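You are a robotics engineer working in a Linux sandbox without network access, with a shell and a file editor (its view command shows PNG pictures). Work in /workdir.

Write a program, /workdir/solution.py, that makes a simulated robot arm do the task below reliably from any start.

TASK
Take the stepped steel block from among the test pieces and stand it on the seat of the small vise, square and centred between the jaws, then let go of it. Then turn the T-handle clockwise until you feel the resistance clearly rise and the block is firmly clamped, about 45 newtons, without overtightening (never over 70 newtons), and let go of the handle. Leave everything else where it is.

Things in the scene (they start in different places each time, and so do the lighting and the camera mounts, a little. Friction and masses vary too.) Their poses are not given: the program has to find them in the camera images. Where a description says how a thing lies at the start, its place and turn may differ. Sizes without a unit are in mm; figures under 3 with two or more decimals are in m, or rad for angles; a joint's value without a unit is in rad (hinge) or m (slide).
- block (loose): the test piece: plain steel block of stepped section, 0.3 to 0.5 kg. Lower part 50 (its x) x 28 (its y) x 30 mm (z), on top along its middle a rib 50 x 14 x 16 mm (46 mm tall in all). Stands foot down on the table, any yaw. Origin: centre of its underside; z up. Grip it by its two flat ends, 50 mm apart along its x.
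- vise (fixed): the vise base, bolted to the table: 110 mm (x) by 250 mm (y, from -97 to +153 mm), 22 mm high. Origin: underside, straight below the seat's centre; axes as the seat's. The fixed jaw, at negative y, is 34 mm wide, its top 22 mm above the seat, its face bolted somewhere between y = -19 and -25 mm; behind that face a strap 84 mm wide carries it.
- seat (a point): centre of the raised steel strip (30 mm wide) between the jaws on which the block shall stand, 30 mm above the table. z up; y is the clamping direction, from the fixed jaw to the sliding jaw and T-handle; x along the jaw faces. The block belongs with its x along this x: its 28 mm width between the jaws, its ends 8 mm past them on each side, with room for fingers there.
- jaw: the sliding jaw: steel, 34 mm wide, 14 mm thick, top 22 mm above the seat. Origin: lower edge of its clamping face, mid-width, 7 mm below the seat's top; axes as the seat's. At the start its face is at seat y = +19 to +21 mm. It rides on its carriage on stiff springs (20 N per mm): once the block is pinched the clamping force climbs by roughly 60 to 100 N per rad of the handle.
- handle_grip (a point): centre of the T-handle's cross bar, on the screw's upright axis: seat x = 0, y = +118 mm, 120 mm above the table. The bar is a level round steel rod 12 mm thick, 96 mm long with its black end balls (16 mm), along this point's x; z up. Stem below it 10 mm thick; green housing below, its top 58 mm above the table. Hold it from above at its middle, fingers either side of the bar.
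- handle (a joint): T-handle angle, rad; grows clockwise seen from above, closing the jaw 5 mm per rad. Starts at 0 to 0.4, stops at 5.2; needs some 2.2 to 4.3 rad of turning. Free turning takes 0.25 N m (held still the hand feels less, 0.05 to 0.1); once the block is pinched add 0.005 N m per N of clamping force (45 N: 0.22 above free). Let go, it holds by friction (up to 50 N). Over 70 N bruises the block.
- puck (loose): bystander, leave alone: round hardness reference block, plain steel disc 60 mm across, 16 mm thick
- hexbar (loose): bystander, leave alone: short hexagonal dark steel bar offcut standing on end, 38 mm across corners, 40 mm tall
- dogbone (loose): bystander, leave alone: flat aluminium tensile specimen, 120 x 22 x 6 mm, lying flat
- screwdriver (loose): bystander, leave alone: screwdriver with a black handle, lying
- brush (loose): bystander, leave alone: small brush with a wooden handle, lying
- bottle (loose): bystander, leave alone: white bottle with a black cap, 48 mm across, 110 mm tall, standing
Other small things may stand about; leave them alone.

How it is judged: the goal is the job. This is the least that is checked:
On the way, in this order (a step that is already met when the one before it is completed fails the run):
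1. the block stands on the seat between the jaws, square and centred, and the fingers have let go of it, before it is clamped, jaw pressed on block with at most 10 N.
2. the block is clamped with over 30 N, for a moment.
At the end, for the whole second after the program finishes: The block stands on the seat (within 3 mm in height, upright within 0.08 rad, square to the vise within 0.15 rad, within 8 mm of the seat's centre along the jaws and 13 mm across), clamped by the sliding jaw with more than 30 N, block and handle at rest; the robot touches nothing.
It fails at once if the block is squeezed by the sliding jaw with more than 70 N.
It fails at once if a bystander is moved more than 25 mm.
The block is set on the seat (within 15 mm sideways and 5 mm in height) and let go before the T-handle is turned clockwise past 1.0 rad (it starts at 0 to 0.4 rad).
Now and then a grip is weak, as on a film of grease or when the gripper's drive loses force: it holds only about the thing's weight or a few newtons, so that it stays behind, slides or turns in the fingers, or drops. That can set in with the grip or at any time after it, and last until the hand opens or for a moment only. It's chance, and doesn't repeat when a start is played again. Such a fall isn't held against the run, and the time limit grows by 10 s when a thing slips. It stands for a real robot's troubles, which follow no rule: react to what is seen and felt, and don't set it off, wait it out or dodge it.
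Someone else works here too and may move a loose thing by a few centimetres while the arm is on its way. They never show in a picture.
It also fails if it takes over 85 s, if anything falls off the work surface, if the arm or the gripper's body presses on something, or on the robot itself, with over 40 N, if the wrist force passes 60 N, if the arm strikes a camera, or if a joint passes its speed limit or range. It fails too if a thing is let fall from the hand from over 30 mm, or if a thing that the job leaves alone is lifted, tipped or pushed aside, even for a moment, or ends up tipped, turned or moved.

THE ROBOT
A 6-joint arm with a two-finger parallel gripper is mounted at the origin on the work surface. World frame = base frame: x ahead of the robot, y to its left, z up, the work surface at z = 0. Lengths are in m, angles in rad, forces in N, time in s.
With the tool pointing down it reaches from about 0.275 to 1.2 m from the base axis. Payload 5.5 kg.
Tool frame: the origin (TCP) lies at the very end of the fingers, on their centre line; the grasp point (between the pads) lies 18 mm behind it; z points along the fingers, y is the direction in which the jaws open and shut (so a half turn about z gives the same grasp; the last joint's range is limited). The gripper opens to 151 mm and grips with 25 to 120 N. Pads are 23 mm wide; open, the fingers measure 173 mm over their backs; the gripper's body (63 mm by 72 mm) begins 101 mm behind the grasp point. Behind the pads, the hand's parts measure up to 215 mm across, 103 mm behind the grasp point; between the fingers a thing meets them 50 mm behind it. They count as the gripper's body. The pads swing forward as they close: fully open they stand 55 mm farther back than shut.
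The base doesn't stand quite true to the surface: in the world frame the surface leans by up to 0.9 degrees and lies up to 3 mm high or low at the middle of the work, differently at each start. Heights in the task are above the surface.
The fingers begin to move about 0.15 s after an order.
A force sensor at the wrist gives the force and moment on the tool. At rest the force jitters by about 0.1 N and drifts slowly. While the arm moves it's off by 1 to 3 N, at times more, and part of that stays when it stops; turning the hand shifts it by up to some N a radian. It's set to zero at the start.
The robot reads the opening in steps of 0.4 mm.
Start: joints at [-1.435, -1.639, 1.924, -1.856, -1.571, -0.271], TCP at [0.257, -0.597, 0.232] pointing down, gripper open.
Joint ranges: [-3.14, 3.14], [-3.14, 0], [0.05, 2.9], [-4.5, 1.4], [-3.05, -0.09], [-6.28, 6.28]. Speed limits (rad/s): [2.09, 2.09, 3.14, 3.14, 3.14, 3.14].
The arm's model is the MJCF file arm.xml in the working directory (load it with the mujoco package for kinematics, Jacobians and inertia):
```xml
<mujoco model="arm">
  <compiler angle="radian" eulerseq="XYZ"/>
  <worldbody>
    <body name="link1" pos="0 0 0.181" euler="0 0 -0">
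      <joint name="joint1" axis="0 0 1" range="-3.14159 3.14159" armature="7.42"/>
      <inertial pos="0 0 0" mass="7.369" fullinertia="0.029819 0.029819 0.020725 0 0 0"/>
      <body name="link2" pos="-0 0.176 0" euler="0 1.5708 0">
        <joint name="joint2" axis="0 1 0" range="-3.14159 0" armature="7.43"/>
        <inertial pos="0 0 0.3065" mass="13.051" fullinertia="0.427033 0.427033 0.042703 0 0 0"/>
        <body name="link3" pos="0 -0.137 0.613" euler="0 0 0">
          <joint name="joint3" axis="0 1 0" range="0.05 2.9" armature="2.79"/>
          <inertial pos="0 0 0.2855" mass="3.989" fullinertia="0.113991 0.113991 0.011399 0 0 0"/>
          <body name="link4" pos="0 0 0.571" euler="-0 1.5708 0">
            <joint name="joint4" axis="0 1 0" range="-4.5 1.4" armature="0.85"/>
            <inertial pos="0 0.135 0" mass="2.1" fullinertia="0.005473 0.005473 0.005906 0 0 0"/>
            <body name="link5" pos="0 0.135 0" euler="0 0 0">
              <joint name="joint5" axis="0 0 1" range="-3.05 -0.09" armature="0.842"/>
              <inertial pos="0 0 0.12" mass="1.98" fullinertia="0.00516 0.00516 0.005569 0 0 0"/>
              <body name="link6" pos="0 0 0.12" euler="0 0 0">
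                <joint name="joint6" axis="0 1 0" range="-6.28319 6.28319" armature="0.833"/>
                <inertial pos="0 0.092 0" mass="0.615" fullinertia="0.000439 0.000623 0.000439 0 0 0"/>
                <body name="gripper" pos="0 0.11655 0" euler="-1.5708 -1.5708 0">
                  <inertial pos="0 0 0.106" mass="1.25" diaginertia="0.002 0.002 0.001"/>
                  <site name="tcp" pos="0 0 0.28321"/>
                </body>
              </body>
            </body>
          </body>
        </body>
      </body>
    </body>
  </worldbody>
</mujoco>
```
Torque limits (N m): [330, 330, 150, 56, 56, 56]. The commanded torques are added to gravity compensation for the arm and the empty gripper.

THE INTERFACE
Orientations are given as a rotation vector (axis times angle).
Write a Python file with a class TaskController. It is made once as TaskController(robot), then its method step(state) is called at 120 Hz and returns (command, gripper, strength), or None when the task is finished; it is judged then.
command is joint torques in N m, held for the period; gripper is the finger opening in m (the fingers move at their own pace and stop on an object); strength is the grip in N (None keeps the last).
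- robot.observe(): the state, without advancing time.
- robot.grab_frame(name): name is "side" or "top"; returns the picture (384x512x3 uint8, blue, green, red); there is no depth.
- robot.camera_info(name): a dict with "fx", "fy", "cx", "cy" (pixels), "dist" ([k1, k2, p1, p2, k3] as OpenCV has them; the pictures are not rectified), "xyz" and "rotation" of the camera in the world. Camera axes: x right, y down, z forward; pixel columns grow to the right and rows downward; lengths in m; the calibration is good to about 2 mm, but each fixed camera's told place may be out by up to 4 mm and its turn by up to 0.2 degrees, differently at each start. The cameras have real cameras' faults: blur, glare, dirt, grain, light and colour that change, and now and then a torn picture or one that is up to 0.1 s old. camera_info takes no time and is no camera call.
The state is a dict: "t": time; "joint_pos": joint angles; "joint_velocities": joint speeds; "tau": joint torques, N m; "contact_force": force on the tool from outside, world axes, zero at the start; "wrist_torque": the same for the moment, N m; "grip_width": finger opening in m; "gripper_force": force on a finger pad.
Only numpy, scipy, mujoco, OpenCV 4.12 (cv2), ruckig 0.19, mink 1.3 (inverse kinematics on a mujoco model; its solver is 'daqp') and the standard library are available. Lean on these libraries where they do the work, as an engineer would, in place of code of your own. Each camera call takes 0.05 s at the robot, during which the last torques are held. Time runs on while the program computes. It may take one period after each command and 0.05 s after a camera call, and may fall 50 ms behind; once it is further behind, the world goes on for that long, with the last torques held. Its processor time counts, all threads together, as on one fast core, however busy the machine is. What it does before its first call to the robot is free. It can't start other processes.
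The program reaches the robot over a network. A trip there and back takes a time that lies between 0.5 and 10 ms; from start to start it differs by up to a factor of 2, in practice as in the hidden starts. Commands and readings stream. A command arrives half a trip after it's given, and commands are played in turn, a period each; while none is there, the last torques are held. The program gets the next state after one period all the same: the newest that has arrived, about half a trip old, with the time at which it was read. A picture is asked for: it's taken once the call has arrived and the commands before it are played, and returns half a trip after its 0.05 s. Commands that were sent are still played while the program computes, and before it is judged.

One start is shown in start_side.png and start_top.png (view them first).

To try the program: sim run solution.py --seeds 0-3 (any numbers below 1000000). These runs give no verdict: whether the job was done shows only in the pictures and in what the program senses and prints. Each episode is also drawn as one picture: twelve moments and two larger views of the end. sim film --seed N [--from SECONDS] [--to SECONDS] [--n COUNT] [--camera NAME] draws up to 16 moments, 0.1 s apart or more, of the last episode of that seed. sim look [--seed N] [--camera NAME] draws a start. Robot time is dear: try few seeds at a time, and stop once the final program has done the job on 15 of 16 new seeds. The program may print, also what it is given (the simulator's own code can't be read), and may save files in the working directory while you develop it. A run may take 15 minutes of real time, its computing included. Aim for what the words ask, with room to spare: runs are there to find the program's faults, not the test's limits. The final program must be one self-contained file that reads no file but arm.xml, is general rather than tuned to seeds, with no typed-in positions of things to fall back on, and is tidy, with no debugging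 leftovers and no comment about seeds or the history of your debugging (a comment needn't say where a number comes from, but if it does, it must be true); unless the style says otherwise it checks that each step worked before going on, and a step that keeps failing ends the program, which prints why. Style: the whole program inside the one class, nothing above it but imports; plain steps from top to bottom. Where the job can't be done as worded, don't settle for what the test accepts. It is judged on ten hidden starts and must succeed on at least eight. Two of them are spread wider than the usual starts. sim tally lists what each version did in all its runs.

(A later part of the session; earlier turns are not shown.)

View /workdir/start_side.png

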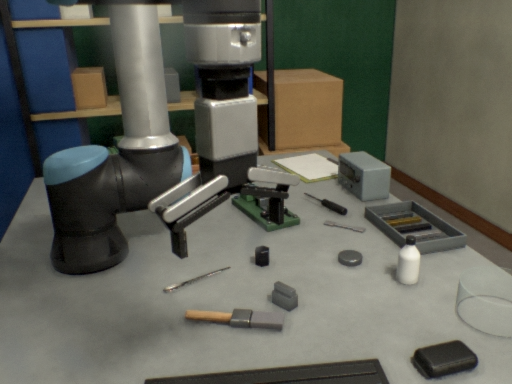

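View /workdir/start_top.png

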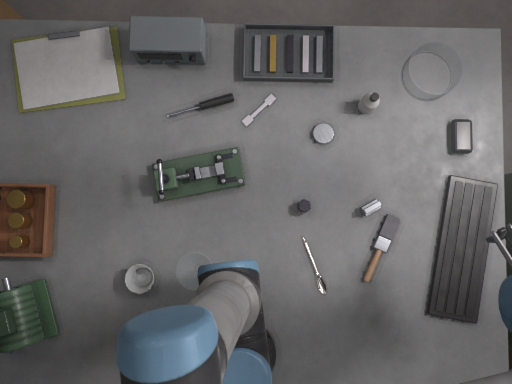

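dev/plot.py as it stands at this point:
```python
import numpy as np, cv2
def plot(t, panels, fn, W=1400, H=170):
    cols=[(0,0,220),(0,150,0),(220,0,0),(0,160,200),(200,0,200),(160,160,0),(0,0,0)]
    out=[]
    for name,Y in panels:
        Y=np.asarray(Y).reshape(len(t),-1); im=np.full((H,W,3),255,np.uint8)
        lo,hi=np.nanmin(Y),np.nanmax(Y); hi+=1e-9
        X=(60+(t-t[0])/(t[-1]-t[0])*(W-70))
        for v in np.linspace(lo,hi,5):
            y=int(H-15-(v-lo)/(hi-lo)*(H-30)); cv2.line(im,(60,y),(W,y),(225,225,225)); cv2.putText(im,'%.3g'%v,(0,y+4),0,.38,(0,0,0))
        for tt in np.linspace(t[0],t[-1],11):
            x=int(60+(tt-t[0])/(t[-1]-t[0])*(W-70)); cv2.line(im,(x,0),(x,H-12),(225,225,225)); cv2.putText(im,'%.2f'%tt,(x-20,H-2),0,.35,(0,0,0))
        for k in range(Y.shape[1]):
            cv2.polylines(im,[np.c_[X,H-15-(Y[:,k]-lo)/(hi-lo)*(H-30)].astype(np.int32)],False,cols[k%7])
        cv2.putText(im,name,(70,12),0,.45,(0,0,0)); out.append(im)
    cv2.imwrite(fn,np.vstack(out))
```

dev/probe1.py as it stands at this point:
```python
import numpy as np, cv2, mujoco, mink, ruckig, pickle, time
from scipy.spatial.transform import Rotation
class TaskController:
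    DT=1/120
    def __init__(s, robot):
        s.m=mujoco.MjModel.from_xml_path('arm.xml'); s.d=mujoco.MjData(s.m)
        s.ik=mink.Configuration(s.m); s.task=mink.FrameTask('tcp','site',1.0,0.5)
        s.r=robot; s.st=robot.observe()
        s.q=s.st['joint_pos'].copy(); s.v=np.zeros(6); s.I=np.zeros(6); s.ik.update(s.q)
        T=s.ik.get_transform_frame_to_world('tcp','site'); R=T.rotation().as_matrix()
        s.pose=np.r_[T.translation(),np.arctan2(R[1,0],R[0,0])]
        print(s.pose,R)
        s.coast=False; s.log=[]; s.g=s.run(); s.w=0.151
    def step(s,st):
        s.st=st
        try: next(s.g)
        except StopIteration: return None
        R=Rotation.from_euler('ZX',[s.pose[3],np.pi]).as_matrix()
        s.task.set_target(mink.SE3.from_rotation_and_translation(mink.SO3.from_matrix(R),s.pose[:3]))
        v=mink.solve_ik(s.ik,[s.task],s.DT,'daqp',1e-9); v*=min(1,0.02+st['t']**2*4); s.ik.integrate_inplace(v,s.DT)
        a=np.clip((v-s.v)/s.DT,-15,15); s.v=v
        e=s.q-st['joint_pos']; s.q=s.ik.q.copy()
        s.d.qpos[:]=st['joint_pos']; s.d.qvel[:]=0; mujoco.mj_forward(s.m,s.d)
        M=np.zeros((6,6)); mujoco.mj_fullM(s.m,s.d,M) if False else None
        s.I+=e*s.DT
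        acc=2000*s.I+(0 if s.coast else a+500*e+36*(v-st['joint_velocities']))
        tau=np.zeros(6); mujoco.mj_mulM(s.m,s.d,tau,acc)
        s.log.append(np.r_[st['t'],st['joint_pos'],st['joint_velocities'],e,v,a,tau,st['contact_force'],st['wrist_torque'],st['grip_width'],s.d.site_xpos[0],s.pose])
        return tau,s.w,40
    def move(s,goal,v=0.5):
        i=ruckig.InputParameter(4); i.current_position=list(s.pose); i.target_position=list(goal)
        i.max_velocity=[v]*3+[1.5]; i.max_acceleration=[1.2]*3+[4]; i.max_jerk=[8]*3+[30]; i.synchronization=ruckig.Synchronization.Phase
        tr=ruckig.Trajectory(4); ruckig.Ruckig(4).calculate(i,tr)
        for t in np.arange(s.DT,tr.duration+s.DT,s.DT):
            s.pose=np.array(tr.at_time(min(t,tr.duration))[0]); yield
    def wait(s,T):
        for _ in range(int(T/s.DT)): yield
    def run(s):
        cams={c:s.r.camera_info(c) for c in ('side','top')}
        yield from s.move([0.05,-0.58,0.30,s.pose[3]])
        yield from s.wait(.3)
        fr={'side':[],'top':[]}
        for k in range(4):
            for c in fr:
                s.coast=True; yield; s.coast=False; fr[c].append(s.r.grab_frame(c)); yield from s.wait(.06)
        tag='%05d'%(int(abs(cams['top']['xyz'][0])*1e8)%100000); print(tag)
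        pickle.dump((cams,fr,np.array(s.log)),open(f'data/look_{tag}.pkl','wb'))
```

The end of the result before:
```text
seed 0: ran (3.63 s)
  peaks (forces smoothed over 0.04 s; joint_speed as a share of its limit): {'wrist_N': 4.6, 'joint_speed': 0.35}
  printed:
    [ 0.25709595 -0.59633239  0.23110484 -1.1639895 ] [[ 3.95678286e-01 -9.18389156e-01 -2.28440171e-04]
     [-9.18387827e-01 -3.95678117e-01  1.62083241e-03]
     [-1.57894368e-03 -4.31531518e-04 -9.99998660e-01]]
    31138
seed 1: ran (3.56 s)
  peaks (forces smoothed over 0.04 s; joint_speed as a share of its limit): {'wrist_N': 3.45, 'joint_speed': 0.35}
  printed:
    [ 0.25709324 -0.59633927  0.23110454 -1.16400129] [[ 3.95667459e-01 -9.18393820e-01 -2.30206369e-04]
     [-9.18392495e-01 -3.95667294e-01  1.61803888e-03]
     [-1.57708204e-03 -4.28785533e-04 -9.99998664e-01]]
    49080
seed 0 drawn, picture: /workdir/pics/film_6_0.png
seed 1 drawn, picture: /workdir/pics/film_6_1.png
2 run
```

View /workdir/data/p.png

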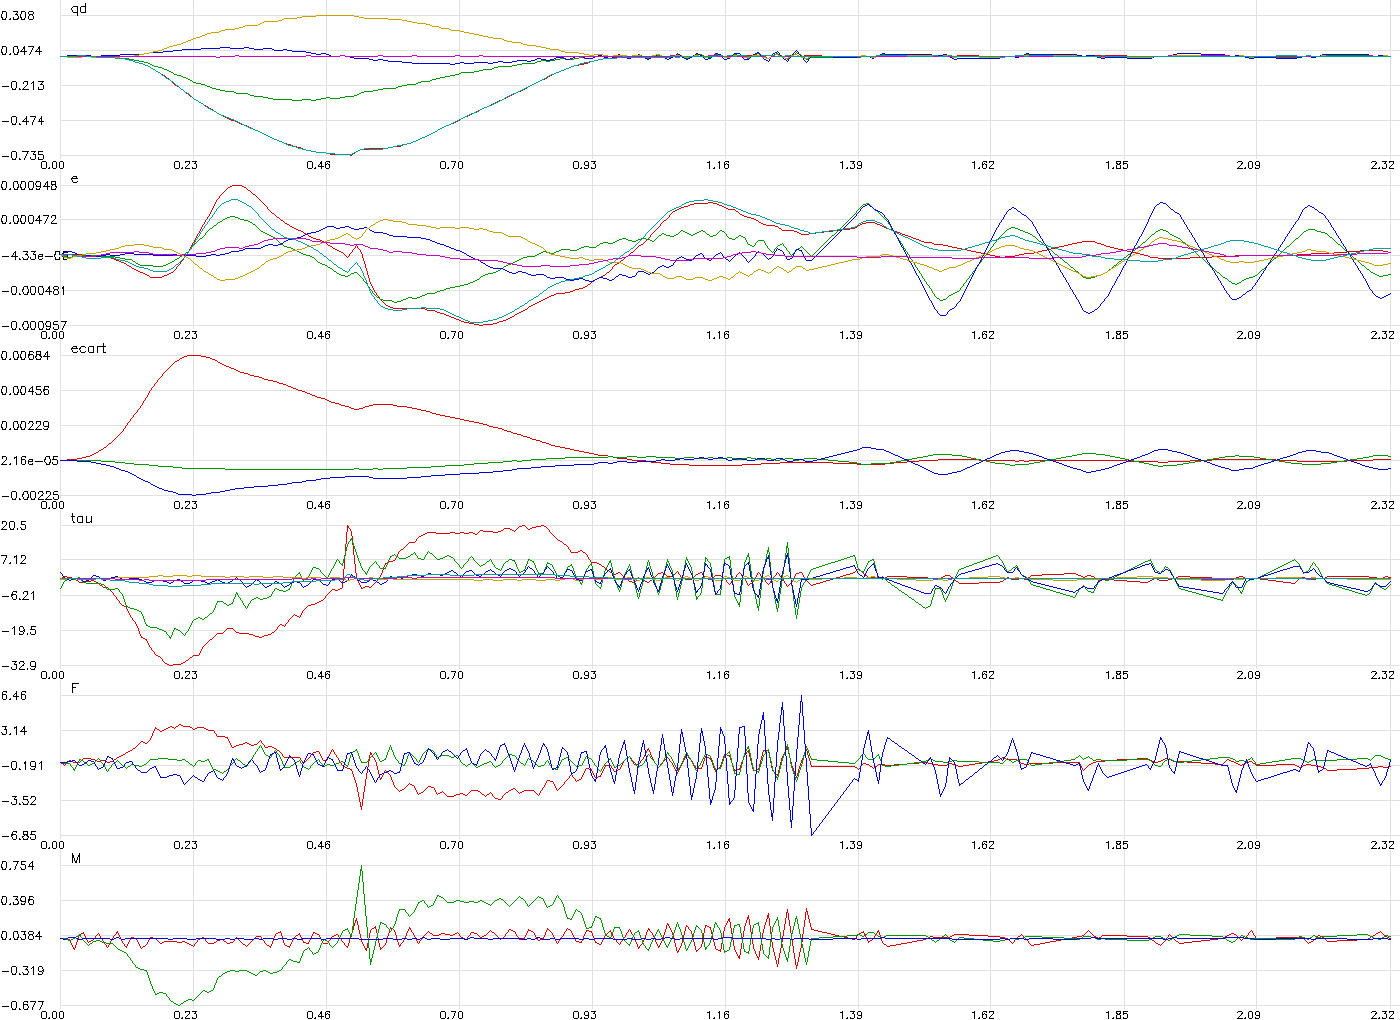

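```bash
cd /workdir; python - <<'E'
s=open('dev/probe1.py').read()
s=s.replace("v*=min(1,0.02+st['t']**2*4); ","v*=1; ")
s=s.replace("s.coast=False; s.log","s.R0=Rotation.from_euler('ZX',[s.pose[3],np.pi]).inv()*Rotation.from_matrix(R); s.coast=False; s.log")
s=s.replace("R=Rotation.from_euler('ZX',[s.pose[3],np.pi]).as_matrix()","R=(Rotation.from_euler('ZX',[s.pose[3],np.pi])*s.R0**float(np.exp(-4*st['t']**2))).as_matrix()")
s=s.replace("acc=2000*s.I+(0 if s.coast else a+500*e+36*(v-st['joint_velocities']))","acc=a; KP=np.array([4000,4000,1700,450,450,400.]); KD=np.array([280,280,105,25,25,25.])")
s=s.replace("s.d,tau,acc)","s.d,tau,acc); tau=4*KP*s.I+(0 if s.coast else tau+KP*e+KD*(v-st['joint_velocities']))")
s=s.replace("wait(.06)","wait(.1)").replace("range(4)","range(3)")
open('dev/probe1.py','w').write(s)
E
sim run dev/probe1.py --seeds 0,2,3 | grep -v '^ *\[';python -c "
import pickle,sys,glob;sys.path.insert(0,'dev');from plot import *
c,f,L=pickle.load(open('data/look_31138.pkl','rb'))
plot(L[:,0],[('qd',L[:,7:13]),('e',L[:,13:19]),('ecart',L[:,44:47]-L[:,47:50]),('tau',L[:,31:37]),('F',L[:,37:40]),('M',L[:,40:43])],'data/p.png')"
```

View /workdir/data/p.png

```text
seed 0: ran (3.63 s)
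  peaks (forces smoothed over 0.04 s; joint_speed as a share of its limit): {'wrist_N': 2.33, 'joint_speed': 0.34}
  printed:
    31138
seed 2: ran (3.63 s)
  peaks (forces smoothed over 0.04 s; joint_speed as a share of its limit): {'wrist_N': 2.34, 'joint_speed': 0.34}
  printed:
    85595
seed 3: ran (3.57 s)
  peaks (forces smoothed over 0.04 s; joint_speed as a share of its limit): {'wrist_N': 2.36, 'joint_speed': 0.34}
  printed:
    77647
seed 0 drawn, picture: /workdir/pics/film_9_0.png
seed 2 drawn, picture: /workdir/pics/film_9_2.png
seed 3 drawn, picture: /workdir/pics/film_9_3.png
3 run
```

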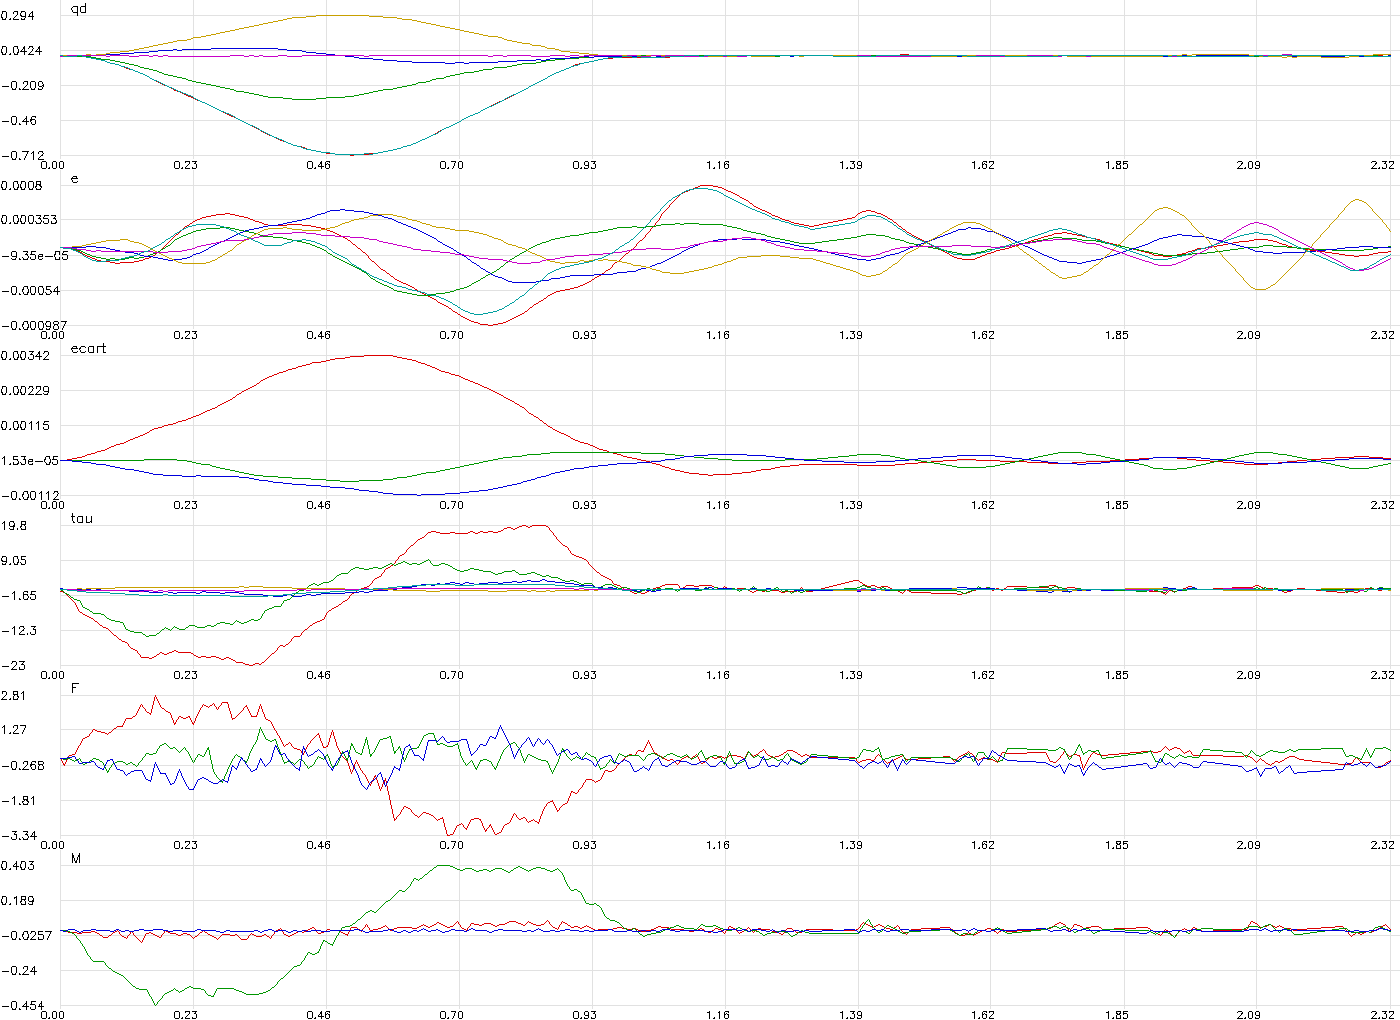

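```bash
cd /workdir; sed -i 's/tau=4\*KP/tau=2*KP/' dev/probe1.py; sim run dev/probe1.py --seeds 4-13 | grep -E '^seed.*ran|^ +[0-9]{5}' | paste - -; cat > dev/data.py <<'E'
import pickle,glob,numpy as np,cv2,os
FILES=sorted(glob.glob('/workdir/data/look_*.pkl'),key=os.path.getmtime)
def load(i):
    c,f,L=pickle.load(open(FILES[i],'rb')); return c,f
E
python -c "
import sys;sys.path.insert(0,'dev');from data import *
for nm,sl in (('side',np.s_[140:340,190:460]),('top',np.s_[70:270,130:430])):
  I=[cv2.resize(np.median(load(i)[1][nm],0).astype(np.uint8)[sl],None,fx=1.7,fy=1.7,interpolation=cv2.INTER_CUBIC) for i in range(12)]
  cv2.imwrite(f'data/{nm}.png',np.vstack([np.hstack(I[k:k+3]) for k in range(0,12,3)]))
"
```

View /workdir/data/side.png

View /workdir/data/top.png

```text
seed 4: ran (3.58 s)	    08084
seed 5: ran (3.58 s)	    22250
seed 6: ran (3.57 s)	    93072
seed 7: ran (3.57 s)	    40014
seed 8: ran (3.63 s)	    22567
seed 9: ran (3.63 s)	    27495
seed 10: ran (3.57 s)	    06367
seed 11: ran (3.57 s)	    64689
seed 12: ran (3.63 s)	    65864
seed 13: ran (3.57 s)	    56768
```

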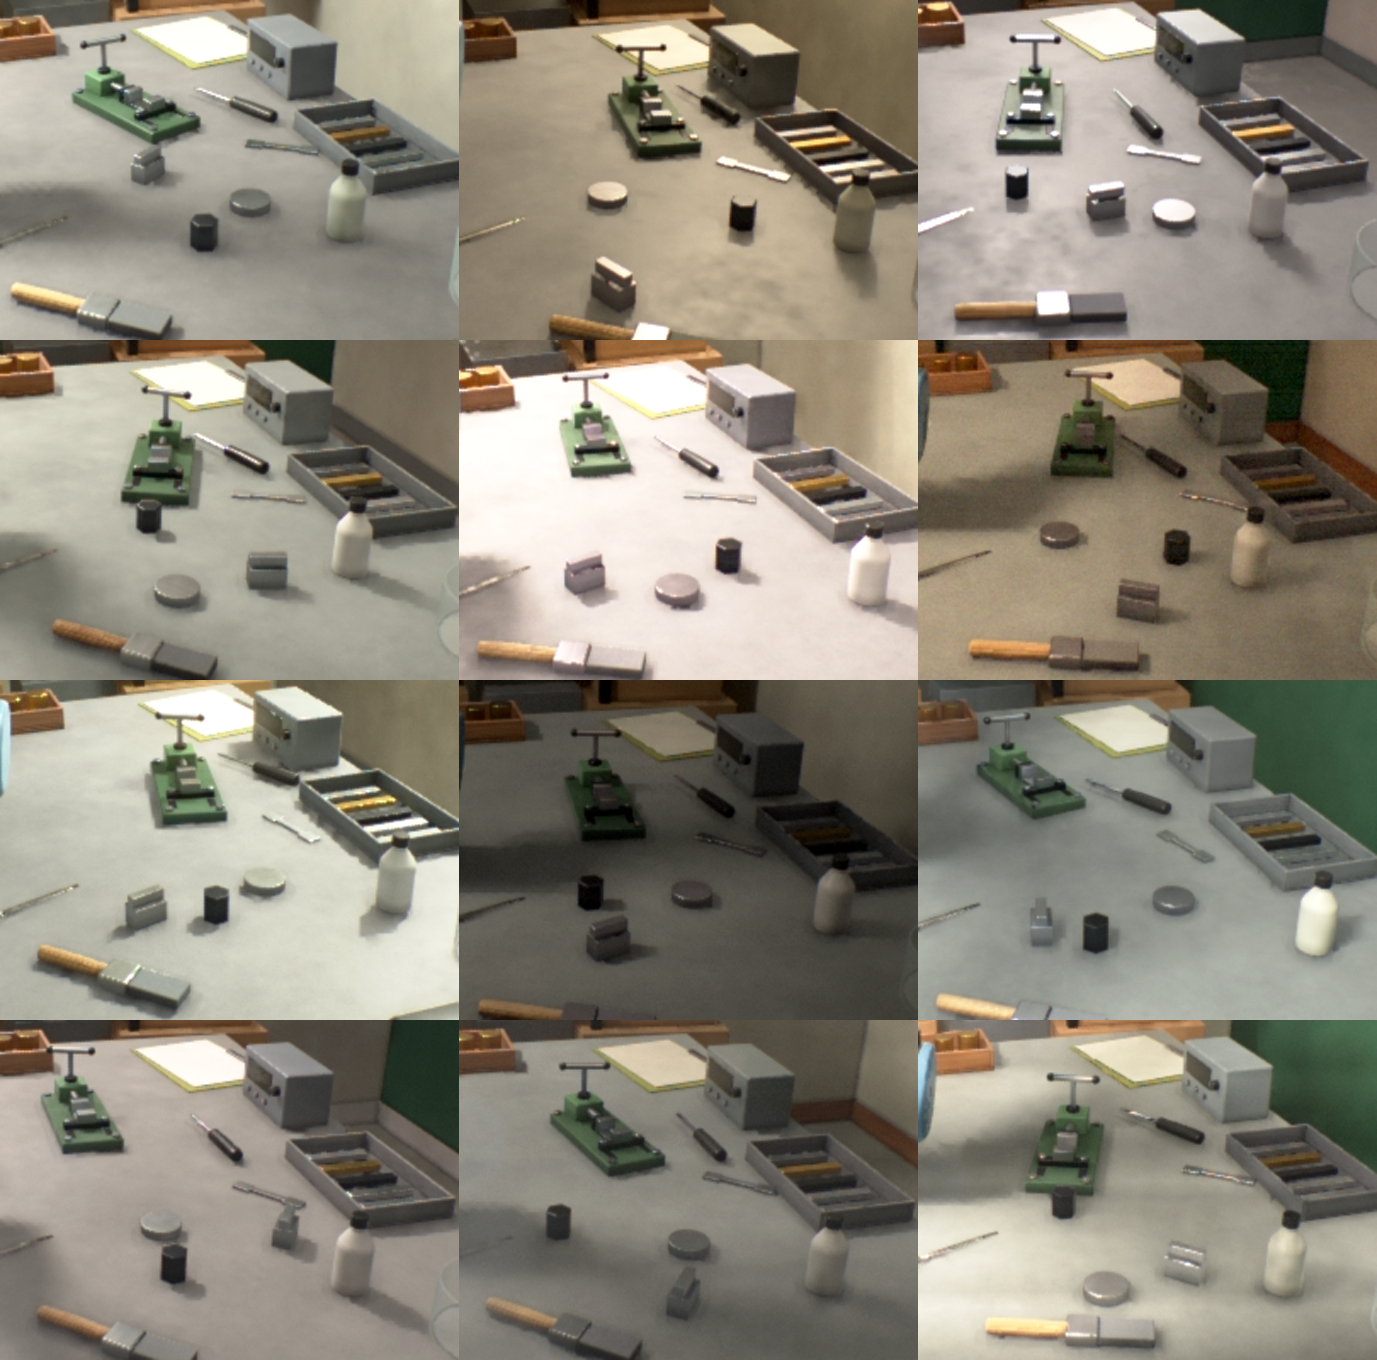

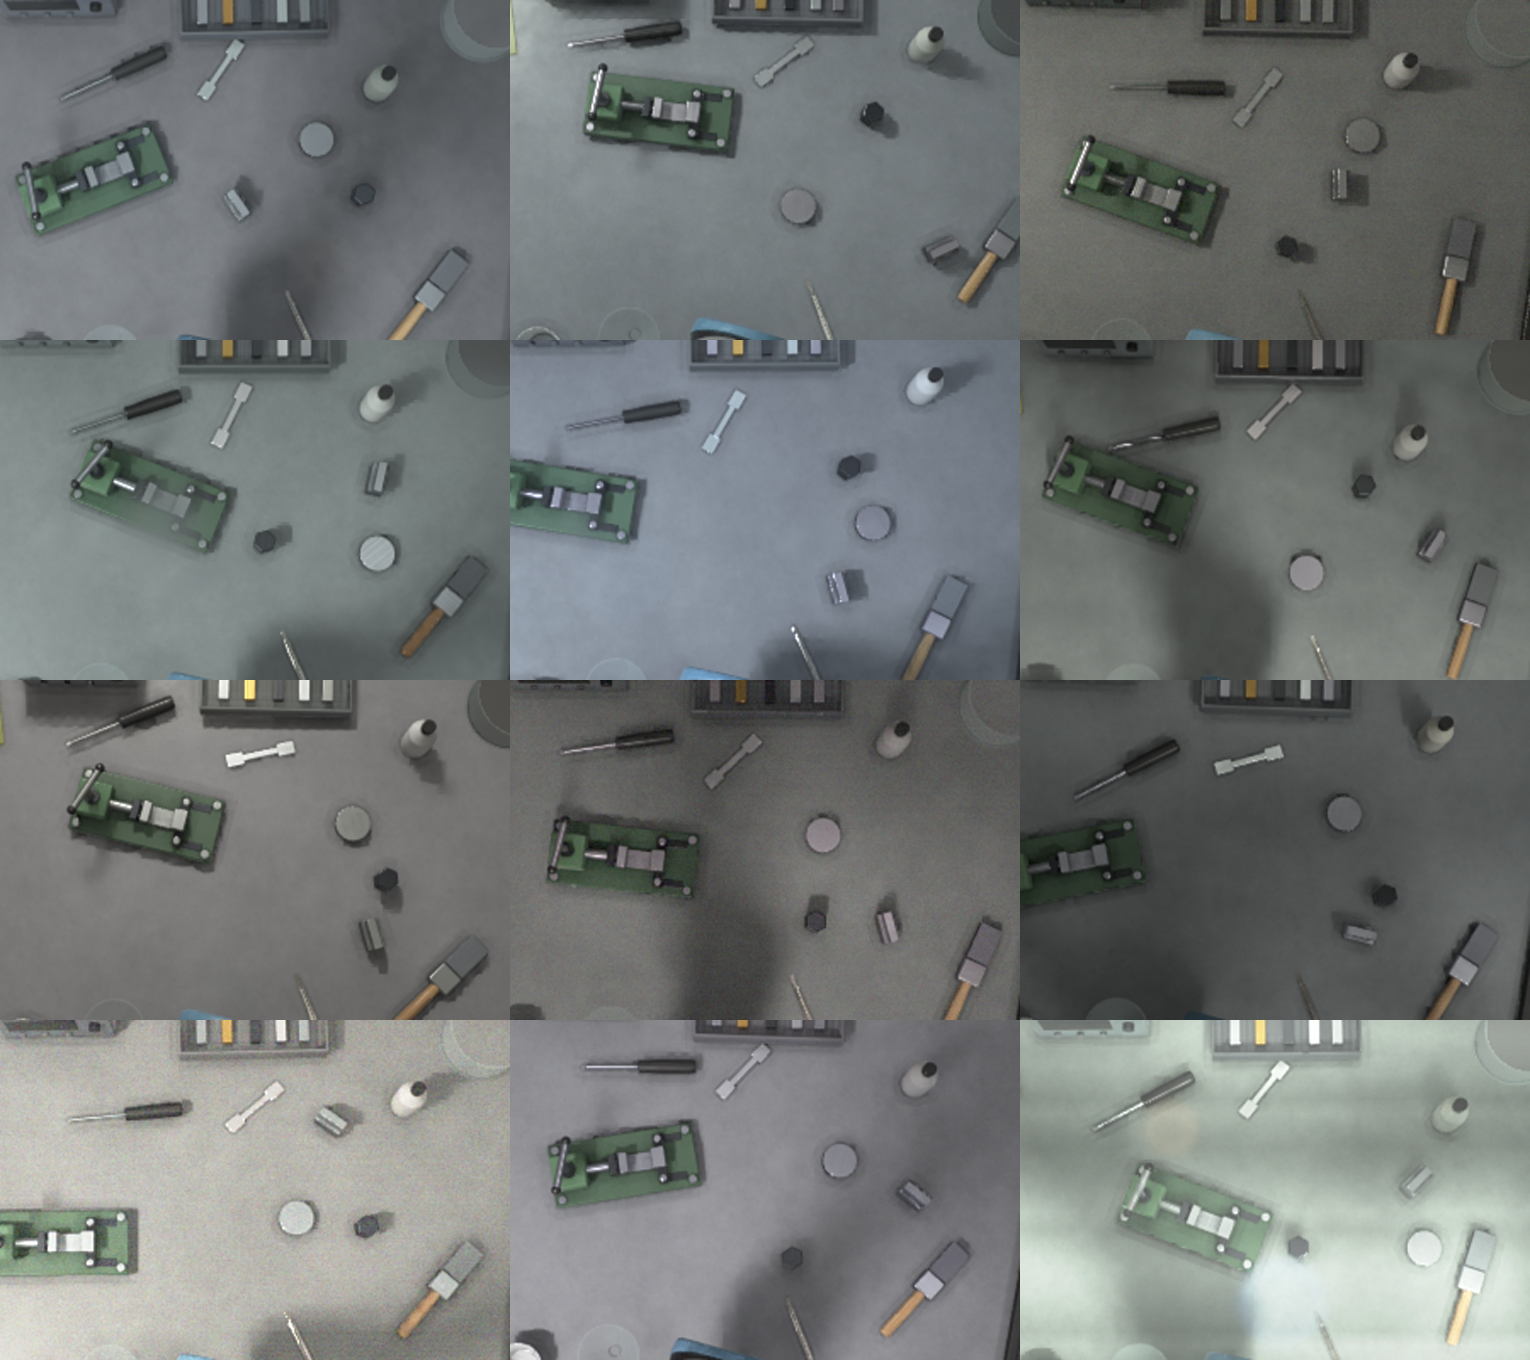

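```bash
cd /workdir; python -c "
import sys;sys.path.insert(0,'dev');from data import *
def z(i,nm,x,y,w,h,f): return cv2.resize(np.mean(load(i)[1][nm],0).astype(np.uint8)[y:y+h,x:x+w],None,fx=f,fy=f,interpolation=cv2.INTER_CUBIC)
a=np.hstack([z(0,'side',225,150,95,80,8),z(6,'side',255,152,95,80,8)])
b=np.hstack([z(1,'top',170,100,95,70,8),z(6,'top',168,115,95,70,8)])
cv2.imwrite('data/z.png',np.vstack([a,b]))
"
```

View /workdir/data/z.png

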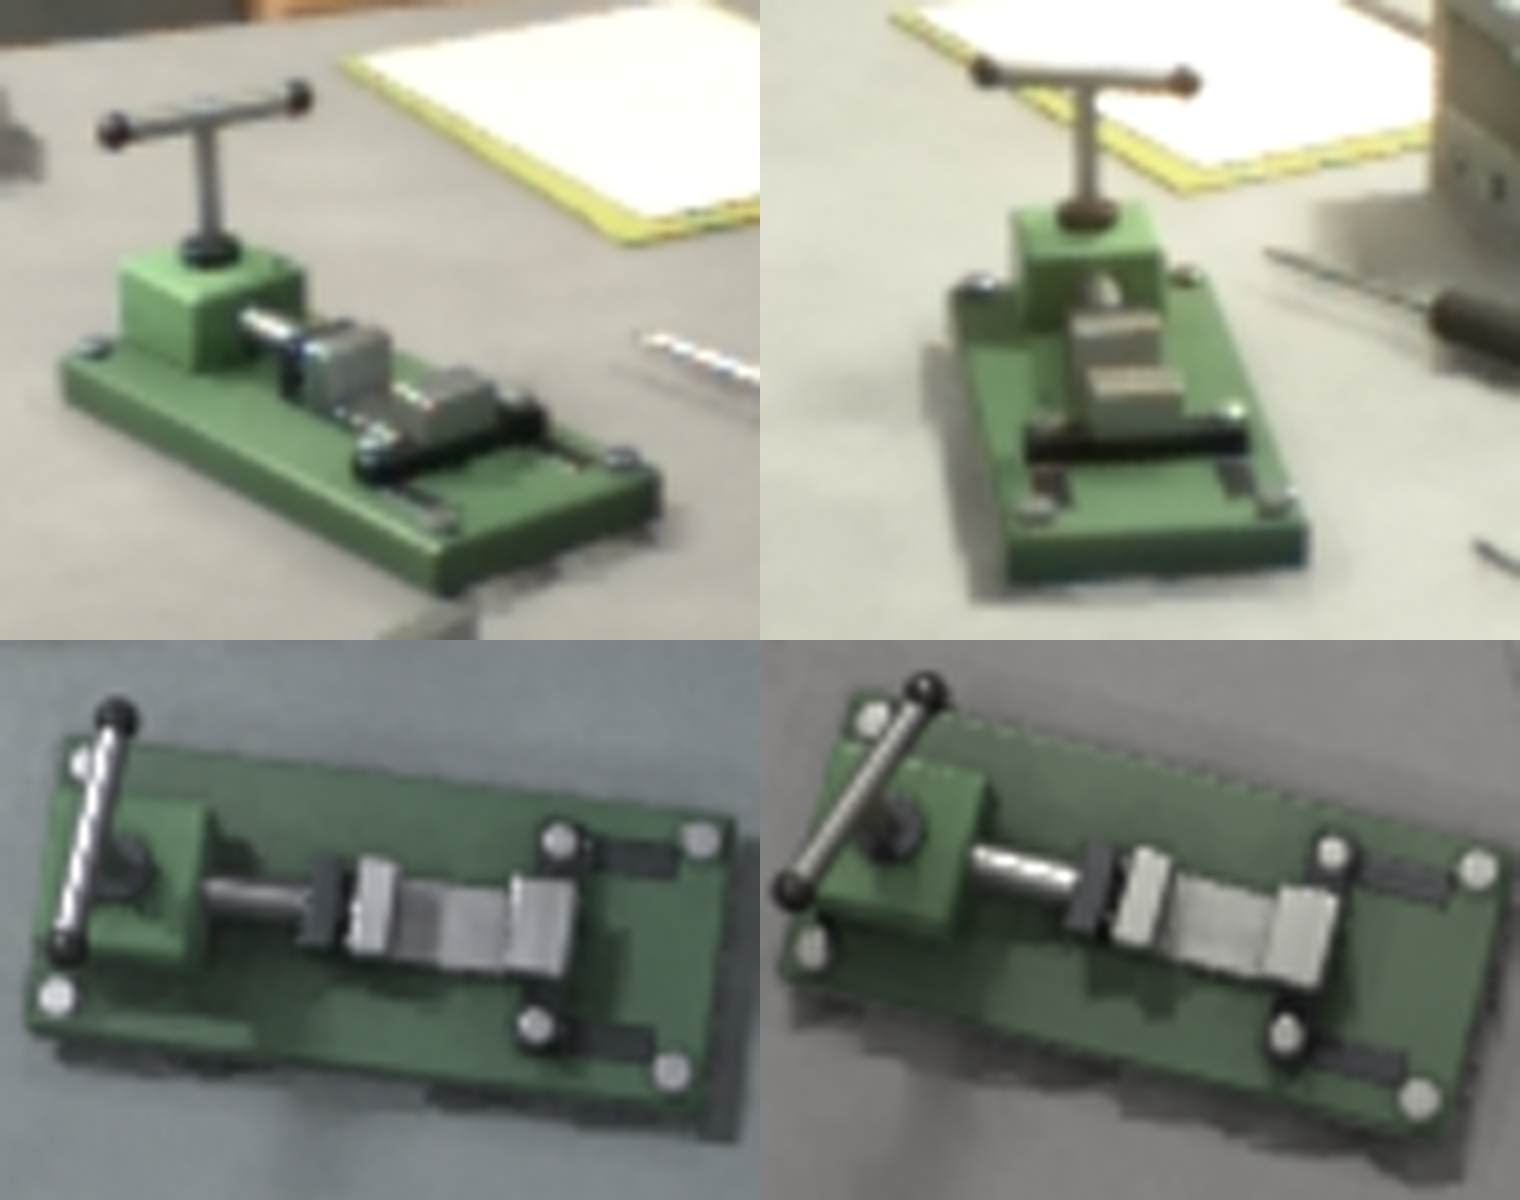

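```bash
cd /workdir; cat > dev/vis.py <<'E'
import numpy as np, cv2, itertools, time, sys
from scipy.spatial.transform import Rotation
from scipy import ndimage
sys.path.insert(0,'/workdir/dev')
from data import *
UP=2
def view(info,frames):
    K=np.array([[info['fx'],0,info['cx']],[0,info['fy'],info['cy']],[0,0,1]])
    K2=np.array([[UP,0,(UP-1)/2],[0,UP,(UP-1)/2],[0,0,1]])@K
    im=np.median(frames,0).astype(np.float32)
    mx,my=cv2.initUndistortRectifyMap(K,info['dist'],None,K2,(512*UP,384*UP),cv2.CV_32FC1)
    im=cv2.remap(im,mx,my,cv2.INTER_CUBIC,borderMode=cv2.BORDER_REPLICATE)
    L=np.log(np.maximum(im,0)+12)
    grey=L.mean(2); green=L[...,1]-(L[...,0]+L[...,2])/2
    green-=np.median(green[300:600:4,300:700:4])
    def grad(a,s):
        a=cv2.GaussianBlur(a,(0,0),s); return np.dstack([cv2.Sobel(a,-1,1,0,scale=UP/8),cv2.Sobel(a,-1,0,1,scale=UP/8)])
    R=Rotation.from_rotvec(info['rotation']).as_matrix()
    return dict(P=K2@R.T,eye=np.array(info['xyz']),im=im,grey=grad(grey,0.8),coarse=grad(grey,1.8),green=grad(green,1.5),g=green)
def proj(v,X):
    h=(X-v['eye'])@v['P'].T; return h[...,:2]/h[...,2:]
def unproj(v,uv,z):
    r=np.c_[uv,np.ones(len(uv))]@np.linalg.inv(v['P']).T
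    return v['eye']+r*((z-v['eye'][2])/r[:,2:])
def model(boxes,step):
    boxes=np.array(boxes,float).reshape(-1,3,2)/1000; pts=[];tan=[]
    for b in boxes:
        for ax in range(3):
            o=[k for k in range(3) if k!=ax]; n=max(1,round((b[ax,1]-b[ax,0])/step))
            for c in itertools.product(b[o[0]],b[o[1]]):
                p=np.zeros((n,3)); p[:,o]=c; p[:,ax]=b[ax,0]+(np.arange(n)+.5)/n*(b[ax,1]-b[ax,0])
                pts.append(p); tan.append(np.tile(np.eye(3)[ax],(n,1)))
    pts,tan=np.vstack(pts),np.vstack(tan)
    around=pts[:,None]+1e-4*np.array(list(itertools.product((-1,1),repeat=3)))
    filled=((around[:,:,None]>boxes[...,0])&(around[:,:,None]<boxes[...,1])).all(-1).any(-1).sum(1)
    k=(filled==2)|(filled==6)
    return boxes,pts[k],tan[k]
def visible(boxes,pts,eye):
    d=eye-pts; t=(boxes[None]-pts[:,None,:,None]+np.array([2e-5,-2e-5]))/d[:,None,:,None]
    a,b=t.min(-1).max(-1),t.max(-1).min(-1)
    return ~((a<b)&(b>0)).any(1)
def wire(v,m,R,p):
    boxes,pts,tan=m; k=visible(boxes,pts,R.T@(v['eye']-p))
    X=pts[k]@R.T+p; uv=proj(v,X); t=proj(v,X+1e-3*tan[k]@R.T)-uv; w=np.linalg.norm(t,axis=1)
    return uv,t/w[:,None],w/w.sum()
def score(v,f,m,R,p,off,eps=0.03):
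    uv,t,w=wire(v,m,R,p)
    q=(uv+(proj(v,p+off)-proj(v,p))[:,None]).astype(np.float32)
    g=cv2.remap(v[f],q,None,cv2.INTER_LINEAR)
    al=np.abs(g[...,0]*t[:,0]+g[...,1]*t[:,1]); ac=np.abs(g[...,0]*t[:,1]-g[...,1]*t[:,0])
    return ((ac-al)/(np.hypot(ac,al)+eps))@w
def Rz(a): return np.array([[np.cos(a),-np.sin(a),0],[np.sin(a),np.cos(a),0],[0,0,1]])
def search(vs,f,m,pose,span,n,rest=np.eye(3),eps=.03):
    ax=[np.linspace(-s,s,k) if s else np.zeros(1) for s,k in zip(span,n)]
    off=np.stack(np.meshgrid(*ax[:3]),-1).reshape(-1,3)
    S=np.array([sum(score(v,f,m,Rz(pose[3]+a)@rest,pose[:3],off,eps) for v in vs)/len(vs) for a in ax[3]])
    i,j=np.unravel_index(S.argmax(),S.shape)
    return pose+np.r_[off[j],ax[3][i]],S.max()
def fit(vs,f,m,pose,span,rest=np.eye(3),eps=.03,n=(9,9,5,7)):
    span=np.array(span,float)
    for _ in range(3):
        pose,s=search(vs,f,m,pose,span,n,rest,eps); span/=3
    return pose,s
BLOCK=model([[-25,25,-14,14,0,30],[-25,25,-7,7,30,46]],.005)
VISE=model([[-55,55,-97,153,0,22],[-26,26,92,144,22,58]],.008)
def find_vise(top):
    mask=(cv2.GaussianBlur(top['g'],(0,0),2)>0.09).astype(np.uint8)
    mask=cv2.morphologyEx(mask,cv2.MORPH_CLOSE,np.ones((5,5)))
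    out=[]
    for c in cv2.findContours(mask,cv2.RETR_EXTERNAL,cv2.CHAIN_APPROX_SIMPLE)[0]:
        if len(c)<10: continue
        X=unproj(top,c[:,0],.022)[:,:2].astype(np.float32)
        ctr,(a,b),ang=cv2.minAreaRect(X*1000); 
        if a>b: a,b,ang=b,a,ang+90
        out.append((abs(a-110)+abs(b-250),np.array(ctr)/1000,np.radians(ang),a,b))
    return sorted(out,key=lambda o:o[0])
def crop(v,m,R,p,h,f):
    uv,t,w=wire(v,m,R,p); c=uv.mean(0).astype(int)
    im=cv2.getRectSubPix(v['im'],(2*h+1,2*h+1),(float(c[0]),float(c[1])))[:-1,:-1]; im=np.clip(im*130/im.mean(),0,255).astype(np.uint8)
    im=cv2.resize(im,None,fx=f,fy=f,interpolation=cv2.INTER_CUBIC)
    for q in (uv-c+h+.5)*f-.5: cv2.circle(im,tuple(np.round(q).astype(int)),1,(0,0,255),-1)
    return im
if __name__=='__main__':
    ims=[]
    for i in range(len(FILES)):
        c,f=load(i); t0=time.time(); top,side=view(c['top'],f['top']),view(c['side'],f['side']); t1=time.time()
        o=find_vise(top); _,ctr,ang,a,b=o[0]
        r=[fit([top],'green',VISE,np.r_[ctr-Rz(y)[:2,1]*.028,0,y],[.008,.008,0,.06]) for y in (ang,ang+np.pi)]
        r2=[fit([side],'green',VISE,p,[.012,0,.012,0],n=(9,1,9,1)) for p,s in r]
        k=int(r[1][1]+r2[1][1]>r[0][1]+r2[0][1]); p=r[k][0]; p2=r2[k][0]
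        print(i,'%.0f %.0f next %.0f'%(a,b,o[1][0]),p.round(4),np.round([r[k][1],r[1-k][1],r2[k][1],r2[1-k][1]],2),((p2-p)*1000).round(1),'%.2f %.2f'%(t1-t0,time.time()-t1))
        ims.append(np.hstack([crop(top,VISE,Rz(p[3]),p[:3],100,2),crop(side,VISE,Rz(p[3]),p2[:3],66,3)[:,:].repeat(1,0)[np.clip(np.arange(400),0,395)]]))
    cv2.imwrite('/workdir/data/z.png',np.vstack([np.hstack(ims[k:k+2]) for k in (0,2,4,10)]))
E
python dev/vis.py
```

View /workdir/data/z.png

```text
0 111 250 next 130 [0.5345 0.1428 0.     0.3575] [0.53 0.5  0.28 0.2 ] [ 7.3  0.  -9.7  0. ] 0.26 0.06
1 111 244 next 122 [0.6132 0.0667 0.     6.1805] [0.5  0.45 0.27 0.21] [-1.7  0.  -4.7  0. ] 0.16 0.04
2 110 233 next 136 [0.4946 0.085  0.     5.9568] [0.45 0.45 0.32 0.21] [-4.7  0.   1.   0. ] 0.13 0.04
3 108 222 next 136 [0.5516 0.0334 0.     5.8926] [0.4  0.37 0.37 0.27] [-4.  0.  0.  0.] 0.12 0.05
4 109 240 next 137 [0.5419 0.2019 0.     6.1091] [0.46 0.46 0.34 0.25] [-1.3  0.   5.3  0. ] 0.13 0.05
5 109 221 next 124 [0.5608 0.1415 0.     5.9437] [0.46 0.47 0.29 0.24] [-1.  0.  2.  0.] 0.12 0.05
6 109 248 next 128 [0.5857 0.0667 0.     6.0642] [0.47 0.45 0.34 0.28] [-5.3  0.   6.3  0. ] 0.15 0.06
7 112 215 next 136 [0.5213 0.0929 0.     6.1887] [0.43 0.39 0.34 0.28] [2.7 0.  2.7 0. ] 0.13 0.06
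8 111 246 next 117 [0.5076 0.2009 0.     0.2257] [0.47 0.46 0.24 0.18] [ 1.3  0.  -6.   0. ] 0.14 0.06
9 108 246 next 125 [0.4591 0.2014 0.     6.2659] [0.33 0.36 0.28 0.21] [-11.3   0.   -0.3   0. ] 0.14 0.06
10 111 248 next 139 [0.5557 0.0944 0.     0.1824] [0.5  0.49 0.22 0.18] [-3.3  0.  10.   0. ] 0.16 0.06
11 158 180 next 158 [0.0983 0.5853 0.     0.3656] [0.05 0.03 0.02 0.02] [-0.7  0.  -3.3  0. ] 0.15 0.06
12 110 222 next 132 [0.4243 0.2114 0.     6.0232] [0.41 0.43 0.38 0.28] [-9.7  0.  -3.   0. ] 0.13 0.05
13 25 231 next 123 [ 0.0969 -0.7435  0.      4.68  ] [0.05 0.04 0.   0.  ] [-17.3   0.  -17.3   0. ] 0.14 0.07
```

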